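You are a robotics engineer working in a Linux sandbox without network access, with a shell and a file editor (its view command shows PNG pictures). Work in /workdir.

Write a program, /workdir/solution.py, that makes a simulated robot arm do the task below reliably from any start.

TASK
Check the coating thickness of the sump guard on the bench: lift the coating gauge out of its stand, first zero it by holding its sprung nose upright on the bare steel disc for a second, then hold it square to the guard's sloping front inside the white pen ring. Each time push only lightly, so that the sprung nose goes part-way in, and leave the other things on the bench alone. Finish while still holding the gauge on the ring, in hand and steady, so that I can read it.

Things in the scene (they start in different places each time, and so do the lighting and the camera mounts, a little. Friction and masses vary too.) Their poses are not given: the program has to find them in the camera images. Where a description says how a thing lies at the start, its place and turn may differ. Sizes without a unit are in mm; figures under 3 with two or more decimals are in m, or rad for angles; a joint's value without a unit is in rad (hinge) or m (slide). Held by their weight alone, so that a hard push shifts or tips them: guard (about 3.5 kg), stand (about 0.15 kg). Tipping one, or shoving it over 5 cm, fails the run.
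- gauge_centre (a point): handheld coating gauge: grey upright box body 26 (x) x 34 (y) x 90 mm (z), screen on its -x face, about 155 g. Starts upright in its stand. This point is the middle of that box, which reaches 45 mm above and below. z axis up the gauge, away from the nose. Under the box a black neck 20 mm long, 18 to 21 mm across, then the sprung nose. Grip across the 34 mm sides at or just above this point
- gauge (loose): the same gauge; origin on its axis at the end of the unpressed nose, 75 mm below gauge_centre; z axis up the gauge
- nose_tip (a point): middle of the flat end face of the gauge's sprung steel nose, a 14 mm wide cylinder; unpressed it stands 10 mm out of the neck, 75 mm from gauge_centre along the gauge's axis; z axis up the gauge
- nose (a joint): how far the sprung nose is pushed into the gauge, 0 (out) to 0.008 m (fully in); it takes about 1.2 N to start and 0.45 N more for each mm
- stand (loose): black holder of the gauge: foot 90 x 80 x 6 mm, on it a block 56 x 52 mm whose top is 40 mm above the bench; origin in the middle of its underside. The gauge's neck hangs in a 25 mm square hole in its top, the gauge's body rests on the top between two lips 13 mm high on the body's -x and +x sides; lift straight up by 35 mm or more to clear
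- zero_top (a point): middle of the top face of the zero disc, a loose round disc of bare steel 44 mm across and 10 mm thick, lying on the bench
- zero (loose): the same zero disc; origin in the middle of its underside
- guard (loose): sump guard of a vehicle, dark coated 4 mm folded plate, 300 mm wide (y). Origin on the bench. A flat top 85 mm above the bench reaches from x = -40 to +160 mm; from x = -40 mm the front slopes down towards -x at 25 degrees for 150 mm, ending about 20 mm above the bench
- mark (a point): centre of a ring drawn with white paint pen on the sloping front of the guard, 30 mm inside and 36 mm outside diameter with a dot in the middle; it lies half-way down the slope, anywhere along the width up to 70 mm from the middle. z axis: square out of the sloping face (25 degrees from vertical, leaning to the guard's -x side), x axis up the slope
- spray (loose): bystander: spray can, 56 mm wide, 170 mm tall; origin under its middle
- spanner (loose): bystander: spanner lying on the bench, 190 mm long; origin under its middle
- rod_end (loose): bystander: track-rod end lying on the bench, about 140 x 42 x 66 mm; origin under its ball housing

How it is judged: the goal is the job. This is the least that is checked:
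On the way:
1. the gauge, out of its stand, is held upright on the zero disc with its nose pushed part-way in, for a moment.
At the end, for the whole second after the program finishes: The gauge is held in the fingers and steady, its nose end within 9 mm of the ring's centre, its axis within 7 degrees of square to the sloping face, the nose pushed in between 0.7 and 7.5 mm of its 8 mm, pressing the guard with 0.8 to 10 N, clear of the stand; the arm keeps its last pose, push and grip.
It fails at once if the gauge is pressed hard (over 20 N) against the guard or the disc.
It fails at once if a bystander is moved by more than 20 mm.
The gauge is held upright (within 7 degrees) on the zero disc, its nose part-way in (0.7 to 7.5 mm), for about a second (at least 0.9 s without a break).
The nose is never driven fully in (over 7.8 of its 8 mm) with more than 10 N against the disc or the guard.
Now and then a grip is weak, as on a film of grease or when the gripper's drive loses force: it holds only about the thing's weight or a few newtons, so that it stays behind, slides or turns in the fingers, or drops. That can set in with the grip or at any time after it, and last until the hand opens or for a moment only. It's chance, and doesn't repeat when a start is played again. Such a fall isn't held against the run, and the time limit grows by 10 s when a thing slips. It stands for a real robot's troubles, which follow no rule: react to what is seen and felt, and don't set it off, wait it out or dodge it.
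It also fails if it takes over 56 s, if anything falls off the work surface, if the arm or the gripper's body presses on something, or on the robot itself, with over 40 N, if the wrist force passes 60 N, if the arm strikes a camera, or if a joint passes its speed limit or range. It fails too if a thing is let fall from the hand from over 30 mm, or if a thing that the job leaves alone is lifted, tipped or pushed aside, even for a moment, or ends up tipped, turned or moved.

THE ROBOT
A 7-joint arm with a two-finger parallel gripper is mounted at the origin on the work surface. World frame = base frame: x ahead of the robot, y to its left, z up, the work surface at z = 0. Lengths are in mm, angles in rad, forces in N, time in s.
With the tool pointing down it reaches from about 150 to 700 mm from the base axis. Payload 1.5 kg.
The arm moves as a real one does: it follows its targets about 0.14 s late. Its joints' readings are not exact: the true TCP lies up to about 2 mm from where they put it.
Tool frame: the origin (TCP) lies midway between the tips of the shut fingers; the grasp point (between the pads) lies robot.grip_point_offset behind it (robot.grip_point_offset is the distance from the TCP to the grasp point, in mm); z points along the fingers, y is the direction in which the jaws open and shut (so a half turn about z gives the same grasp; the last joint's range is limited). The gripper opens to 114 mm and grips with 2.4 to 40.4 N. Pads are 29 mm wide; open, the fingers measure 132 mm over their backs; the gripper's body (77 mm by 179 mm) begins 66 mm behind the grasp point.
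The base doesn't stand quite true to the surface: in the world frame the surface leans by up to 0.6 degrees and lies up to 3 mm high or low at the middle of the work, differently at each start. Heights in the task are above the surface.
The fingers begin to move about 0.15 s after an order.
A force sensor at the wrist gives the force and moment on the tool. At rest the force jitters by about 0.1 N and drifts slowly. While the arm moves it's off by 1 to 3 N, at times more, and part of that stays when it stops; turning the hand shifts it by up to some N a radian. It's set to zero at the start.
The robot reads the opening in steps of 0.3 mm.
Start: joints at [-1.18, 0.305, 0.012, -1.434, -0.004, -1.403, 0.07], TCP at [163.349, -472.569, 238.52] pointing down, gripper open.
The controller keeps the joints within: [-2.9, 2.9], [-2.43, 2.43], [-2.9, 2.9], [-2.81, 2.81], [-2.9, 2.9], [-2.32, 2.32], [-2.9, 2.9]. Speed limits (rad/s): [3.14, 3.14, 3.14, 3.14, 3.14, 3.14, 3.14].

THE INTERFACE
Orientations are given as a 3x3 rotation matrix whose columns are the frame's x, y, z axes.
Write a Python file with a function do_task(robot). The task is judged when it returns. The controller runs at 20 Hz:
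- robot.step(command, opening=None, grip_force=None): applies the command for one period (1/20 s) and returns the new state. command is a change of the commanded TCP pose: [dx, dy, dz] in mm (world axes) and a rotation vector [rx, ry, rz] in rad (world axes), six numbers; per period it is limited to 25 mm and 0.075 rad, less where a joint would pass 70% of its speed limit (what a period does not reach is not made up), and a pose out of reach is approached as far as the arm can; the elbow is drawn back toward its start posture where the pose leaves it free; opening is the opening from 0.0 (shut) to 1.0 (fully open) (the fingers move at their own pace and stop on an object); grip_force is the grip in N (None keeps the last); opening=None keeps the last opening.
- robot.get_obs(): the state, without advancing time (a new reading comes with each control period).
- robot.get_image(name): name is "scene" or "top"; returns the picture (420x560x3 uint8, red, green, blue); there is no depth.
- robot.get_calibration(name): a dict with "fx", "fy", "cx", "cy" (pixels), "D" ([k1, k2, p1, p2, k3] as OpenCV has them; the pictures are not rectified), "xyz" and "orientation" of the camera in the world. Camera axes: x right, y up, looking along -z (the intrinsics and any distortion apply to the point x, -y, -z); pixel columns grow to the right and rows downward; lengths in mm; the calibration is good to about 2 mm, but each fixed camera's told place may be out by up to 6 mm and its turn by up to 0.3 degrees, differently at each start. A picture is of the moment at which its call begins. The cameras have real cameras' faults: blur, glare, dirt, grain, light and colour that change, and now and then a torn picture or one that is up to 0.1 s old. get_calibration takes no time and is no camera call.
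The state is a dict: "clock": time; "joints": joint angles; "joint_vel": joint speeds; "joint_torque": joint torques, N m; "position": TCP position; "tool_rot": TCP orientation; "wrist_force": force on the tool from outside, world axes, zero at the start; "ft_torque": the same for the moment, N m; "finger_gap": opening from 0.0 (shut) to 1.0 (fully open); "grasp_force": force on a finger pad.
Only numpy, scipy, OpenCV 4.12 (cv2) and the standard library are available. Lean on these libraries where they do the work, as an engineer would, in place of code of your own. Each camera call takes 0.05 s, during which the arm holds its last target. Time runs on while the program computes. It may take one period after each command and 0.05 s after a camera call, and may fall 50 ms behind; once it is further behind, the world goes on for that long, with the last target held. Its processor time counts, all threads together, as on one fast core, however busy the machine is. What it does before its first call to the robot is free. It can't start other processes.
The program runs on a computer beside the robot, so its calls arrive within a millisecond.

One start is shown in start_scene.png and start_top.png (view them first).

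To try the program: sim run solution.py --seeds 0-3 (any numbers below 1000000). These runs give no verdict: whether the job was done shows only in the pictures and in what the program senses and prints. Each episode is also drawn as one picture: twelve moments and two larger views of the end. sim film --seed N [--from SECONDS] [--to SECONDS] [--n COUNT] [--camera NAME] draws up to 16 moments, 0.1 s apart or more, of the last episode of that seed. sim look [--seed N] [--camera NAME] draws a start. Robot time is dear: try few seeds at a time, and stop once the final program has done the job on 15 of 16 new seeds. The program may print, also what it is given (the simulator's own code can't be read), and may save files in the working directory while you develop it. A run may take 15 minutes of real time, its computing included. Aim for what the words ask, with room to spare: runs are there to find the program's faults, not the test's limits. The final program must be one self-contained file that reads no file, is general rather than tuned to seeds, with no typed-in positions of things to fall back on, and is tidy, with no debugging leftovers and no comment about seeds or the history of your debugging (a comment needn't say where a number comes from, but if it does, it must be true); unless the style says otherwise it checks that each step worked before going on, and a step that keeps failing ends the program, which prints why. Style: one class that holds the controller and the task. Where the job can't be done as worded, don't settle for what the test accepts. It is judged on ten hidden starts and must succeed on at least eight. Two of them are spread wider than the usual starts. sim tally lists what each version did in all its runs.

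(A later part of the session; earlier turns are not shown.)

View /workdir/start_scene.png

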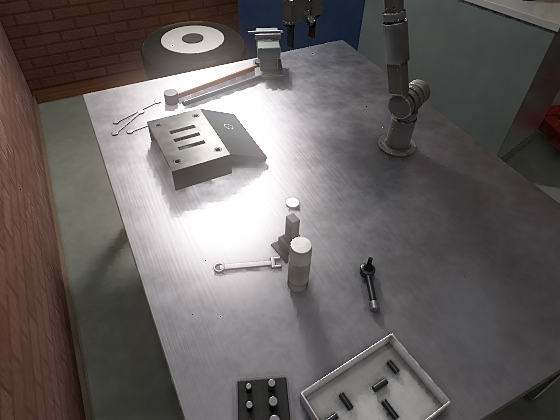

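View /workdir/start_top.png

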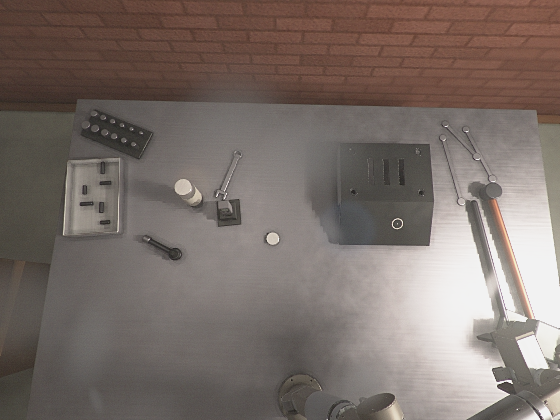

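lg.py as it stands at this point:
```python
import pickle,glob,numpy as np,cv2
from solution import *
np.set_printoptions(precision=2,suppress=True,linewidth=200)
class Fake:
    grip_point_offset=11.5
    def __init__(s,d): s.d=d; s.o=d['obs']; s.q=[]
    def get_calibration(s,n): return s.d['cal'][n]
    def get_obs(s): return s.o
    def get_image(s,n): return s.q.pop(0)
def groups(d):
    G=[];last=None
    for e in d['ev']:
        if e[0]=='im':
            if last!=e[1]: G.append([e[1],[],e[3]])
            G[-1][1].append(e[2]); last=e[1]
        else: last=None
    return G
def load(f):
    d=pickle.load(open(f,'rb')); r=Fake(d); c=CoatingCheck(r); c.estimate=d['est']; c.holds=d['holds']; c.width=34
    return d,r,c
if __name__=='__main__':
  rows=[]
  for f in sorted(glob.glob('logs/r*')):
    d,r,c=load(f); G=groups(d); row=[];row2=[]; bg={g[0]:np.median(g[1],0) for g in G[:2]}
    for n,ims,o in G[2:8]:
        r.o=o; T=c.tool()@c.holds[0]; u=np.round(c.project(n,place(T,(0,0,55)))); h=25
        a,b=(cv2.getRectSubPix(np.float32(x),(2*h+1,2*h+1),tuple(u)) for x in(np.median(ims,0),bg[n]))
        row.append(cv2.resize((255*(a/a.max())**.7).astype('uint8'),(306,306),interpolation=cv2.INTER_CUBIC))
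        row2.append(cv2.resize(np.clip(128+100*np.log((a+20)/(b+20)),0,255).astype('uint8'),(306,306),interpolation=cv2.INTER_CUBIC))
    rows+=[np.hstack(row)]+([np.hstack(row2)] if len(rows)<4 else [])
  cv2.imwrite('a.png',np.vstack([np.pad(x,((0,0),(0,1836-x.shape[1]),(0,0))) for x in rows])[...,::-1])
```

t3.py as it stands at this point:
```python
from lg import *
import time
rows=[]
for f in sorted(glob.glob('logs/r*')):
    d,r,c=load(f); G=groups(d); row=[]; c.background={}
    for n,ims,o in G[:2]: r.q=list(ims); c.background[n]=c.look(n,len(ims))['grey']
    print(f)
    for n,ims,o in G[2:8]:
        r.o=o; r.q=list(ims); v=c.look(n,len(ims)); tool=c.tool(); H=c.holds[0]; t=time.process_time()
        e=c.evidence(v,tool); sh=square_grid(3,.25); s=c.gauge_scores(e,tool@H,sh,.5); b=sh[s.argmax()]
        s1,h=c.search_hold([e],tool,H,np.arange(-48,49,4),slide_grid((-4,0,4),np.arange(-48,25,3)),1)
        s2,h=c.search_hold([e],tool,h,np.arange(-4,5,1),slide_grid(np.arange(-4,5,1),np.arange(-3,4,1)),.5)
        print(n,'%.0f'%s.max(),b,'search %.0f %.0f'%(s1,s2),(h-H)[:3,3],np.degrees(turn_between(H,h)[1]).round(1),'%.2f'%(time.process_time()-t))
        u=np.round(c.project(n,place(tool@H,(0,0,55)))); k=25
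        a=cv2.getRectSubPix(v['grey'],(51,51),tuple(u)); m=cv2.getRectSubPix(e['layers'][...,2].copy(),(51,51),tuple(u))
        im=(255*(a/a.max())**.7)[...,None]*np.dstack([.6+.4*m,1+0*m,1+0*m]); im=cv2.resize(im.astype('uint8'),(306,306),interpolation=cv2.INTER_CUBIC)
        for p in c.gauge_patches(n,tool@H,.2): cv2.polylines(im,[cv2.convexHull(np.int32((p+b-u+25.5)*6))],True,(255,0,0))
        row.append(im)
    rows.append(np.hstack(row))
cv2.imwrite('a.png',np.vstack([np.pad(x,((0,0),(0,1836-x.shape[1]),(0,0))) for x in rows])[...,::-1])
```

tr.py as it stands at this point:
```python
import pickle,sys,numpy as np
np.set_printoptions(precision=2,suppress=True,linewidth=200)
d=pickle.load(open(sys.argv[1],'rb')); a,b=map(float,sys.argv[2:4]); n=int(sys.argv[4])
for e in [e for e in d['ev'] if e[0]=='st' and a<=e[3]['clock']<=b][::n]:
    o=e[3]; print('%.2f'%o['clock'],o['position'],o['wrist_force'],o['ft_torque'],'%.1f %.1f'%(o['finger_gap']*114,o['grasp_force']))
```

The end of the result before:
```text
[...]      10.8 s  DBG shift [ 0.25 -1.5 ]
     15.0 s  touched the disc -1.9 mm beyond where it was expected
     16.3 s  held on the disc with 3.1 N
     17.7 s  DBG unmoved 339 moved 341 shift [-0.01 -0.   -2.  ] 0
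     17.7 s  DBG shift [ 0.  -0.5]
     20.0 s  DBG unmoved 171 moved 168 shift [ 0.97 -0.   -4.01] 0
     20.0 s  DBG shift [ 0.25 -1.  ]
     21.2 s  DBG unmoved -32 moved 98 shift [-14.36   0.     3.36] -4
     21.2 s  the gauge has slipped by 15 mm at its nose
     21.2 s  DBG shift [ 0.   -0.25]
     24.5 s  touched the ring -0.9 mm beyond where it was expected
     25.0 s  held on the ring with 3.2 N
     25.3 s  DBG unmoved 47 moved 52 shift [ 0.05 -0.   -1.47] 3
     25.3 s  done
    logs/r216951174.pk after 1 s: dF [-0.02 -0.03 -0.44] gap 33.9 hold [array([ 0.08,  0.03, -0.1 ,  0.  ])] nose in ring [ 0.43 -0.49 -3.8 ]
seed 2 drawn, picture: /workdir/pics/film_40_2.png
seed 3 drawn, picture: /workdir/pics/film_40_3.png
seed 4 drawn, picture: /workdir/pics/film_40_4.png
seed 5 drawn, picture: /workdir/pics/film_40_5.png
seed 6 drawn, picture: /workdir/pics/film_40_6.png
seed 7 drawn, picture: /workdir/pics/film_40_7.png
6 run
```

```bash
cd /workdir; cat > t3.py <<'E'
from lg import *
import time,sys
rows=[]
for f in sys.argv[1:]:
    d,r,c=load(f); G=groups(d); row=[];row2=[]; c.background=np.median([cv2.cvtColor(i,cv2.COLOR_RGB2GRAY) for i in G[1][1]],0).astype('float32'); n='scene'
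    for n,ims,o in G[2:8]:
        r.o=o; r.q=list(ims); tool=c.tool(); H=c.hold(0)
        e=c.evidence(tool)
        u=np.round(c.project(n,place(tool@H,(0,0,50)))); k=25
        a=cv2.getRectSubPix(np.float32(np.median(ims,0)),(51,51),tuple(u)); m=cv2.getRectSubPix(e,(51,51),tuple(u))
        im=(255*(a/a.max())**.7); im=cv2.resize(im.astype('uint8'),(306,306),interpolation=cv2.INTER_CUBIC)
        im2=cv2.resize((np.clip(m[...,1:2]*50,0,255)*np.dstack([.4+.6*m[...,2],1+0*m[...,2],1+0*m[...,2]])).astype('uint8'),(306,306),interpolation=cv2.INTER_NEAREST)
        for p in c.gauge_patches(tool@H,.2): cv2.polylines(im2,[cv2.convexHull(np.int32((p-u+25.5)*6))],True,(255,0,0))
        row.append(im); row2.append(im2)
    rows+=[np.hstack(row),np.hstack(row2)]
cv2.imwrite('a.png',np.vstack([np.pad(x,((0,0),(0,1836-x.shape[1]),(0,0))) for x in rows])[...,::-1])
E
python3 t3.py logs/r216895658.pk logs/r216927529.pk logs/r216951174.pk
```

View /workdir/a.png

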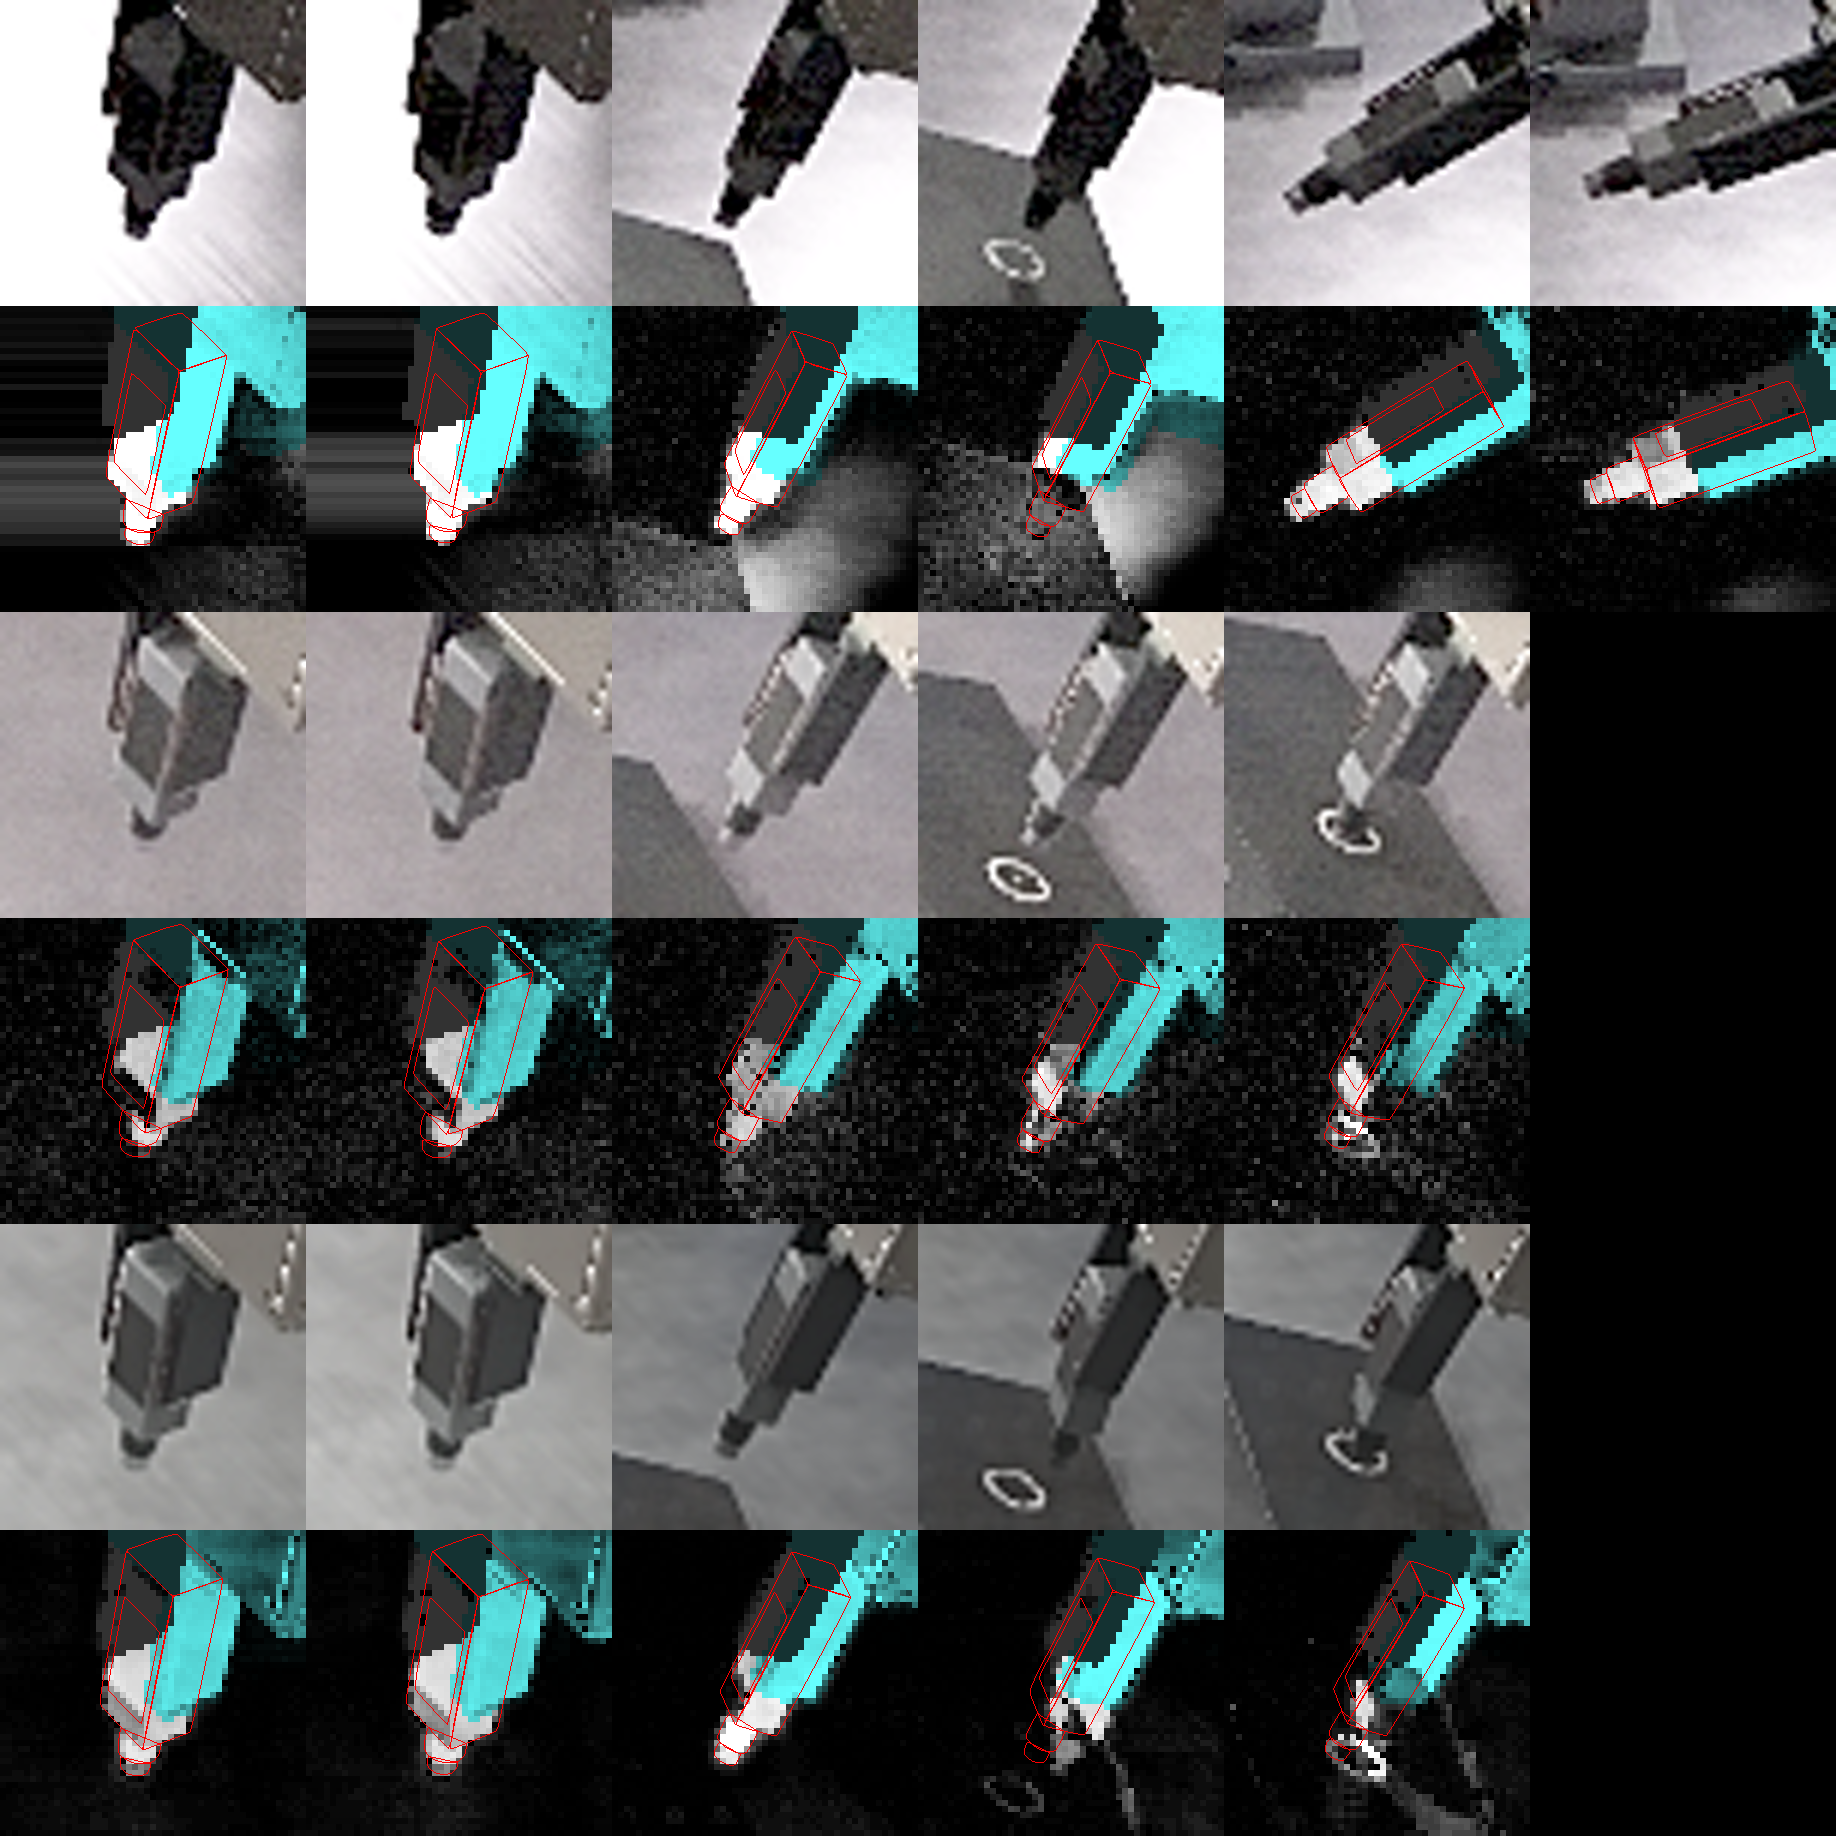

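```bash
cd /workdir; cat > k.py <<'E'
from lg import *
from scipy.optimize import least_squares
O=[e[3] for f in glob.glob('logs/r*') for e in pickle.load(open(f,'rb'))['ev'] if e[0]=='st'][::15]
def fk(q,p,sg):
    T=np.eye(4)
    for i in range(7):
        T=T@frame(p[3*i:3*i+3],np.array((0,0,1) if i%2==0 else (0,1,0))*q[i]*sg[i])
    return T@frame(p[21:24],(0,0,p[24]))
import itertools
best=min(((np.mean([np.linalg.norm(turn_between(fk(o['joints'],np.r_[np.zeros(24),y],sg),np.pad(o['tool_rot'],(0,1)))) for o in O[::12]]),sg,y) for sg in itertools.product((1,-1),repeat=7) for y in np.arange(4)*np.pi/2)); print(best)
sg=best[1]
def P(x): p=np.zeros(25); p[[5,11,17,23]]=x[:4]; p[[9,15,3,21]]=x[4:8]; p[24]=best[2]; return p
r=least_squares(lambda x:np.concatenate([fk(o['joints'],P(x),sg)[:3,3]-o['position'] for o in O]),[300,300,300,300,0,0,0,0]); print(r.x,np.abs(r.fun).max())
# mean look of the gauge's +x face
acc=[]
for f in glob.glob('logs/r*')+glob.glob('old/r*'):
    d,r,c=load(f); G=groups(d); g=np.median(G[1][1],0).mean(-1).astype('float32'); S=c.pose('stand')
    if S[0,0]<0: S=S@frame(rotation=(0,0,np.pi))
    if place(np.linalg.inv(S),c.camera_pose('scene')[0])[0]<400: continue
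    Y,Z=np.meshgrid(np.arange(-25,25.),np.arange(130,30,-1.)); a=sample(g,c.project('scene',place(S,np.dstack([Y*0+13,Y,Z+10])))); a=a/np.median(a[12:25,15:35]); acc.append(a)
    print(a[:,18:32].mean(1)[::3].round(1))
print(np.arange(130,30,-1.)[::3]); print(np.mean(acc,0)[50:70].mean(0))
E
python3 k.py; python3 tr.py logs/r216891162.pk 6 10 3;  python3 tr.py logs/r216951174.pk 19 22 2
```

```text
(np.float64(0.0), (1, 1, 1, -1, 1, -1, 1), np.float64(3.141592653589793))
[121.14 451.88 368.37 298.66 -25.13 -34.43 -33.87 -51.97] 51.91381700095411
[2.9 2.8 2.2 1.4 1.  1.  1.  1.  1.1 0.9 0.4 0.1 0.1 0.1 0.  0.  0.1 0.1 0.  0.  0.  0.1 0.1 0.  0.  0.1 0.3 0.6 0.6 0.4 0.2 0.2 0.1 1.2]
[1.7 1.7 1.7 1.6 1.3 1.  1.  1.  1.  1.  0.7 0.4 0.4 0.4 0.4 0.4 0.4 0.4 0.4 0.4 0.4 0.4 0.4 0.4 0.4 0.4 0.4 0.6 0.7 0.7 0.6 0.6 0.5 0.4]
[1.8 1.7 1.6 1.5 1.2 1.  1.  1.  1.  1.  0.8 0.6 0.5 0.5 0.5 0.5 0.5 0.5 0.5 0.5 0.5 0.5 0.5 0.5 0.5 0.5 0.5 0.6 0.6 0.6 0.7 0.8 0.9 0.8]
[1.9 2.  1.9 1.6 1.1 1.  1.  1.  1.  1.  0.8 0.3 0.2 0.2 0.2 0.2 0.2 0.2 0.2 0.2 0.2 0.2 0.2 0.2 0.2 0.2 0.3 0.5 0.6 0.6 0.6 0.5 0.4 0.3]
[2.4 2.5 2.5 2.2 1.5 1.  0.9 1.  1.  1.1 0.8 0.2 0.  0.  0.  0.  0.  0.  0.  0.  0.  0.  0.  0.  0.  0.  0.1 0.4 0.6 0.5 0.5 0.6 0.4 0.1]
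[2.4 2.5 2.5 2.1 1.5 1.  0.9 1.  1.  1.1 0.7 0.2 0.  0.  0.  0.  0.  0.  0.  0.  0.  0.  0.  0.  0.  0.  0.1 0.4 0.6 0.5 0.5 0.6 0.4 0.1]
[2.4 2.5 2.4 1.9 1.3 1.  1.  1.  1.  1.1 0.9 0.6 0.3 0.3 0.3 0.3 0.3 0.3 0.3 0.3 0.3 0.3 0.3 0.3 0.3 0.3 0.3 0.4 0.6 0.6 0.6 0.5 0.4 0.3]
[130. 127. 124. 121. 118. 115. 112. 109. 106. 103. 100.  97.  94.  91.  88.  85.  82.  79.  76.  73.  70.  67.  64.  61.  58.  55.  52.  49.  46.  43.  40.  37.  34.  31.]
[2.65 2.66 2.68 2.7  2.71 2.74 2.78 2.77 2.67 2.39 1.96 1.35 0.77 0.34 0.18 0.18 0.19 0.2  0.21 0.21 0.22 0.23 0.23 0.23 0.22 0.22 0.22 0.22 0.22 0.22 0.21 0.21 0.21 0.2  0.19 0.18 0.2  0.29 0.44
 0.63 0.81 0.93 1.03 1.1  1.13 1.14 1.13 1.1  1.06 1.02]
6.03 [409.34  86.86  72.9 ] [-0.03  0.28  0.27] [ 0.01 -0.   -0.  ] 69.7 0.0
6.17 [409.69  86.97  73.09] [0.01 0.33 0.23] [ 0.   -0.01 -0.01] 54.3 0.0
6.33 [409.86  87.01  73.18] [0.21 0.06 0.05] [-0. -0.  0.] 37.3 0.0
6.47 [410.03  87.18  73.19] [ 0.08  0.18 -0.37] [ 0.06 -0.03  0.  ] 33.9 40.0
6.62 [410.08  87.29  73.23] [-0.02  0.27 -0.31] [ 0.09 -0.03 -0.  ] 33.9 10.3
6.78 [410.07  87.29  73.25] [ 0.07  0.49 -1.13] [ 0.1  -0.04 -0.  ] 33.9 9.3
6.92 [409.71  87.09  74.75] [ 0.24  0.44 -0.67] [ 0.1  -0.05 -0.  ] 33.9 9.2
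7.08 [409.43  86.97  78.57] [ 0.06  0.23 -1.22] [ 0.09 -0.05  0.  ] 33.9 9.2
7.22 [409.65  86.85  81.73] [-0.37  0.29 -0.8 ] [ 0.04 -0.04 -0.01] 33.9 9.2
7.38 [409.7   86.81  82.66] [-0.41  0.4  -0.87] [ 0.01 -0.01 -0.02] 33.9 9.2
7.53 [409.75  86.79  83.12] [-0.27  0.19 -0.81] [-0.01 -0.    0.  ] 33.9 9.2
7.67 [409.74  86.8   83.73] [-0.16 -0.22 -1.23] [-0.01 -0.02 -0.  ] 33.9 9.2
7.83 [409.5   86.93  91.27] [-0.6  -0.62 -1.08] [-0.01  0.    0.01] 33.9 9.2
7.97 [409.77  86.86 112.07] [-0.48 -0.26 -0.96] [-0.03  0.01  0.  ] 33.9 9.2
8.12 [410.35  87.16 140.02] [0.03 0.31 1.1 ] [ 0.01 -0.   -0.  ] 20.4 0.0
8.28 [410.8   87.27 166.89] [-0.33 -0.01  0.34] [-0.   -0.01 -0.  ] 1.2 0.0
8.43 [410.8   87.26 184.18] [ 0.75 -0.41  0.46] [ 0.01 -0.    0.01] 0.3 0.0
8.57 [410.06  87.12 188.02] [-0.06 -0.22 -0.55] [ 0.01 -0.01  0.  ] 2.8 0.0
8.72 [409.84  87.03 188.62] [ 0.07 -0.22 -0.45] [ 0.01 -0.   -0.  ] 18.2 0.0
8.88 [409.89  87.04 188.99] [ 0.2  -0.24 -0.26] [ 0.   -0.01 -0.  ] 35.2 0.0
9.03 [409.95  87.04 189.3 ] [ 0.04 -0.25 -0.3 ] [ 0.01 -0.01 -0.01] 51.8 0.0
9.18 [409.96  86.98 188.68] [ 0.   -0.16  0.49] [ 0.01  0.01 -0.01] 68.5 0.0
9.32 [412.6   87.9  175.36] [0.9  0.29 0.1 ] [ 0.   -0.06  0.  ] 71.8 0.0
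9.47 [410.16  87.12 165.37] [ 0.16 -0.06 -0.25] [-0.01 -0.    0.01] 71.8 0.0
9.62 [410.9   87.3  163.81] [-0.14 -0.03  0.42] [ 0.   -0.02 -0.  ] 71.8 0.0
9.78 [410.68  87.2  162.06] [-0.19 -0.22  0.52] [ 0. -0. -0.] 72.2 0.0
9.93 [410.56  87.19 149.87] [-0.7  -0.64  0.44] [ 0.01 -0.   -0.01] 72.2 0.0
19.01 [383.08 -10.52 184.14] [ 0.16  0.18 -2.28] [0.08 0.29 0.  ] 33.9 19.9
19.11 [381.39 -40.32 183.6 ] [ 1.24  0.32 -1.99] [ 0.12  0.31 -0.  ] 33.9 19.9
19.21 [379.81 -67.98 183.22] [ 0.21 -0.27 -2.85] [0.1  0.37 0.01] 33.9 19.9
19.31 [378.44 -91.34 182.87] [-0.49 -0.8  -2.13] [ 0.1   0.37 -0.  ] 33.9 19.9
19.41 [ 377.25 -109.77  182.54] [-0.69 -0.78 -2.28] [0.09 0.41 0.  ] 33.9 19.9
19.51 [ 376.38 -122.42  182.54] [-1.17  0.37 -2.77] [ 0.09  0.43 -0.01] 33.9 19.9
19.61 [ 376.71 -128.41  182.86] [-0.41  0.64 -2.29] [0.15 0.4  0.03] 33.9 19.9
19.71 [ 377.45 -129.47  182.91] [-0.55  0.47 -2.18] [0.15 0.45 0.01] 33.9 19.9
19.81 [ 378.5  -128.49  182.86] [-0.42  0.48 -2.28] [0.14 0.42 0.01] 33.9 19.9
20.24 [ 380.28 -125.83  181.4 ] [-0.48  0.87 -1.63] [0.15 0.42 0.02] 33.9 19.9
20.34 [ 382.35 -126.04  178.01] [-1.02  0.36 -1.3 ] [0.15 0.41 0.01] 33.9 19.9
20.44 [ 386.06 -127.04  169.36] [-0.97  0.66 -1.97] [0.15 0.43 0.02] 33.9 19.9
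20.54 [ 391.26 -128.05  157.63] [-1.3   0.6  -1.84] [0.16 0.41 0.01] 33.9 19.9
20.64 [ 396.35 -129.06  145.75] [-0.05  0.25 -2.28] [0.15 0.41 0.02] 33.9 19.9
20.74 [ 400.33 -129.54  137.16] [ 0.18  0.22 -2.5 ] [0.15 0.39 0.  ] 33.9 19.9
20.84 [ 401.82 -129.84  133.91] [-0.07  0.87 -2.02] [0.16 0.43 0.02] 33.9 19.9
20.94 [ 402.3  -130.2   133.32] [-0.4   0.55 -2.06] [0.14 0.43 0.03] 33.9 19.9
21.35 [ 402.17 -130.72  132.54] [-0.8  0.6 -1.9] [0.15 0.43 0.01] 33.9 19.9
21.45 [ 402.93 -131.05  132.56] [-0.52  0.77 -1.67] [0.17 0.44 0.02] 33.9 19.9
21.55 [ 405.55 -131.95  133.94] [-0.5   0.61 -2.35] [ 0.15  0.44 -0.  ] 33.9 19.9
21.65 [ 408.25 -132.7   135.39] [-0.38  0.67 -2.53] [0.16 0.46 0.02] 33.9 19.9
21.75 [ 409.65 -133.05  136.3 ] [-0.3   0.47 -2.34] [0.16 0.47 0.03] 33.9 19.9
21.85 [ 410.22 -133.18  136.75] [-0.34  0.56 -1.83] [0.17 0.47 0.02] 33.9 19.9
21.95 [ 410.8  -133.47  136.68] [-0.46  0.66 -2.31] [0.17 0.5  0.02] 33.9 19.9
```

```bash
cd /workdir; cat > gf.py <<'E'
import pickle,glob,sys
for f in sys.argv[1:]:
    d=pickle.load(open(f,'rb')); last=0; out=[]
    for e in d['ev']:
        if e[0]=='st' and abs(e[3]['grasp_force']-last)>3: last=e[3]['grasp_force']; out.append('%.2f:%.0f'%(e[3]['clock'],last))
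    print(f,*out)
E
python3 gf.py old/r* logs/r*; cat > k.py <<'E'
from lg import *
from scipy.optimize import least_squares
O=[e[3] for f in glob.glob('logs/r*') for e in pickle.load(open(f,'rb'))['ev'] if e[0]=='st'][::25]
sg=(1, 1, 1, -1, 1, -1, 1)
def fk(q,p):
    T=np.eye(4)
    for i in range(7):
        T=T@frame(p[3*i:3*i+3],np.array((0,0,1) if i%2==0 else (0,1,0))*q[i]*sg[i])
    return T@frame(p[21:24],(0,0,np.pi))
r=least_squares(lambda x:np.concatenate([fk(o['joints'],x)[:3,3]-o['position'] for o in O]+[x*1e-3]),np.zeros(24)); print(r.x.reshape(-1,3),np.abs(r.fun).max())
E
python3 k.py
```

```text
old/r216448879.pk 6.55:40
old/r216455211.pk 6.36:40 8.06:0 11.11:40
old/r216457867.pk 7.01:40 8.71:0 11.76:40
old/r216460843.pk 7.12:40 8.82:0 11.82:40
logs/r216835040.pk 6.87:40
logs/r216838347.pk 7.11:40
logs/r216891162.pk 6.38:40 6.58:22 6.62:10 8.07:0 11.53:40 14.78:32 14.82:27
logs/r216895658.pk 7.13:40
logs/r216927529.pk 6.94:40
logs/r216951174.pk 6.98:40 8.58:25 8.63:20
[[  0.     0.   100.99]
 [  0.    28.83 100.99]
 [ -0.    28.83 219.19]
 [  0.   -28.09 219.19]
 [ -0.   -28.09 185.88]
 [  0.   -17.35 185.88]
 [ -0.   -17.35 159.65]
 [ -0.    -0.   159.65]] 0.21919497681053932
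```

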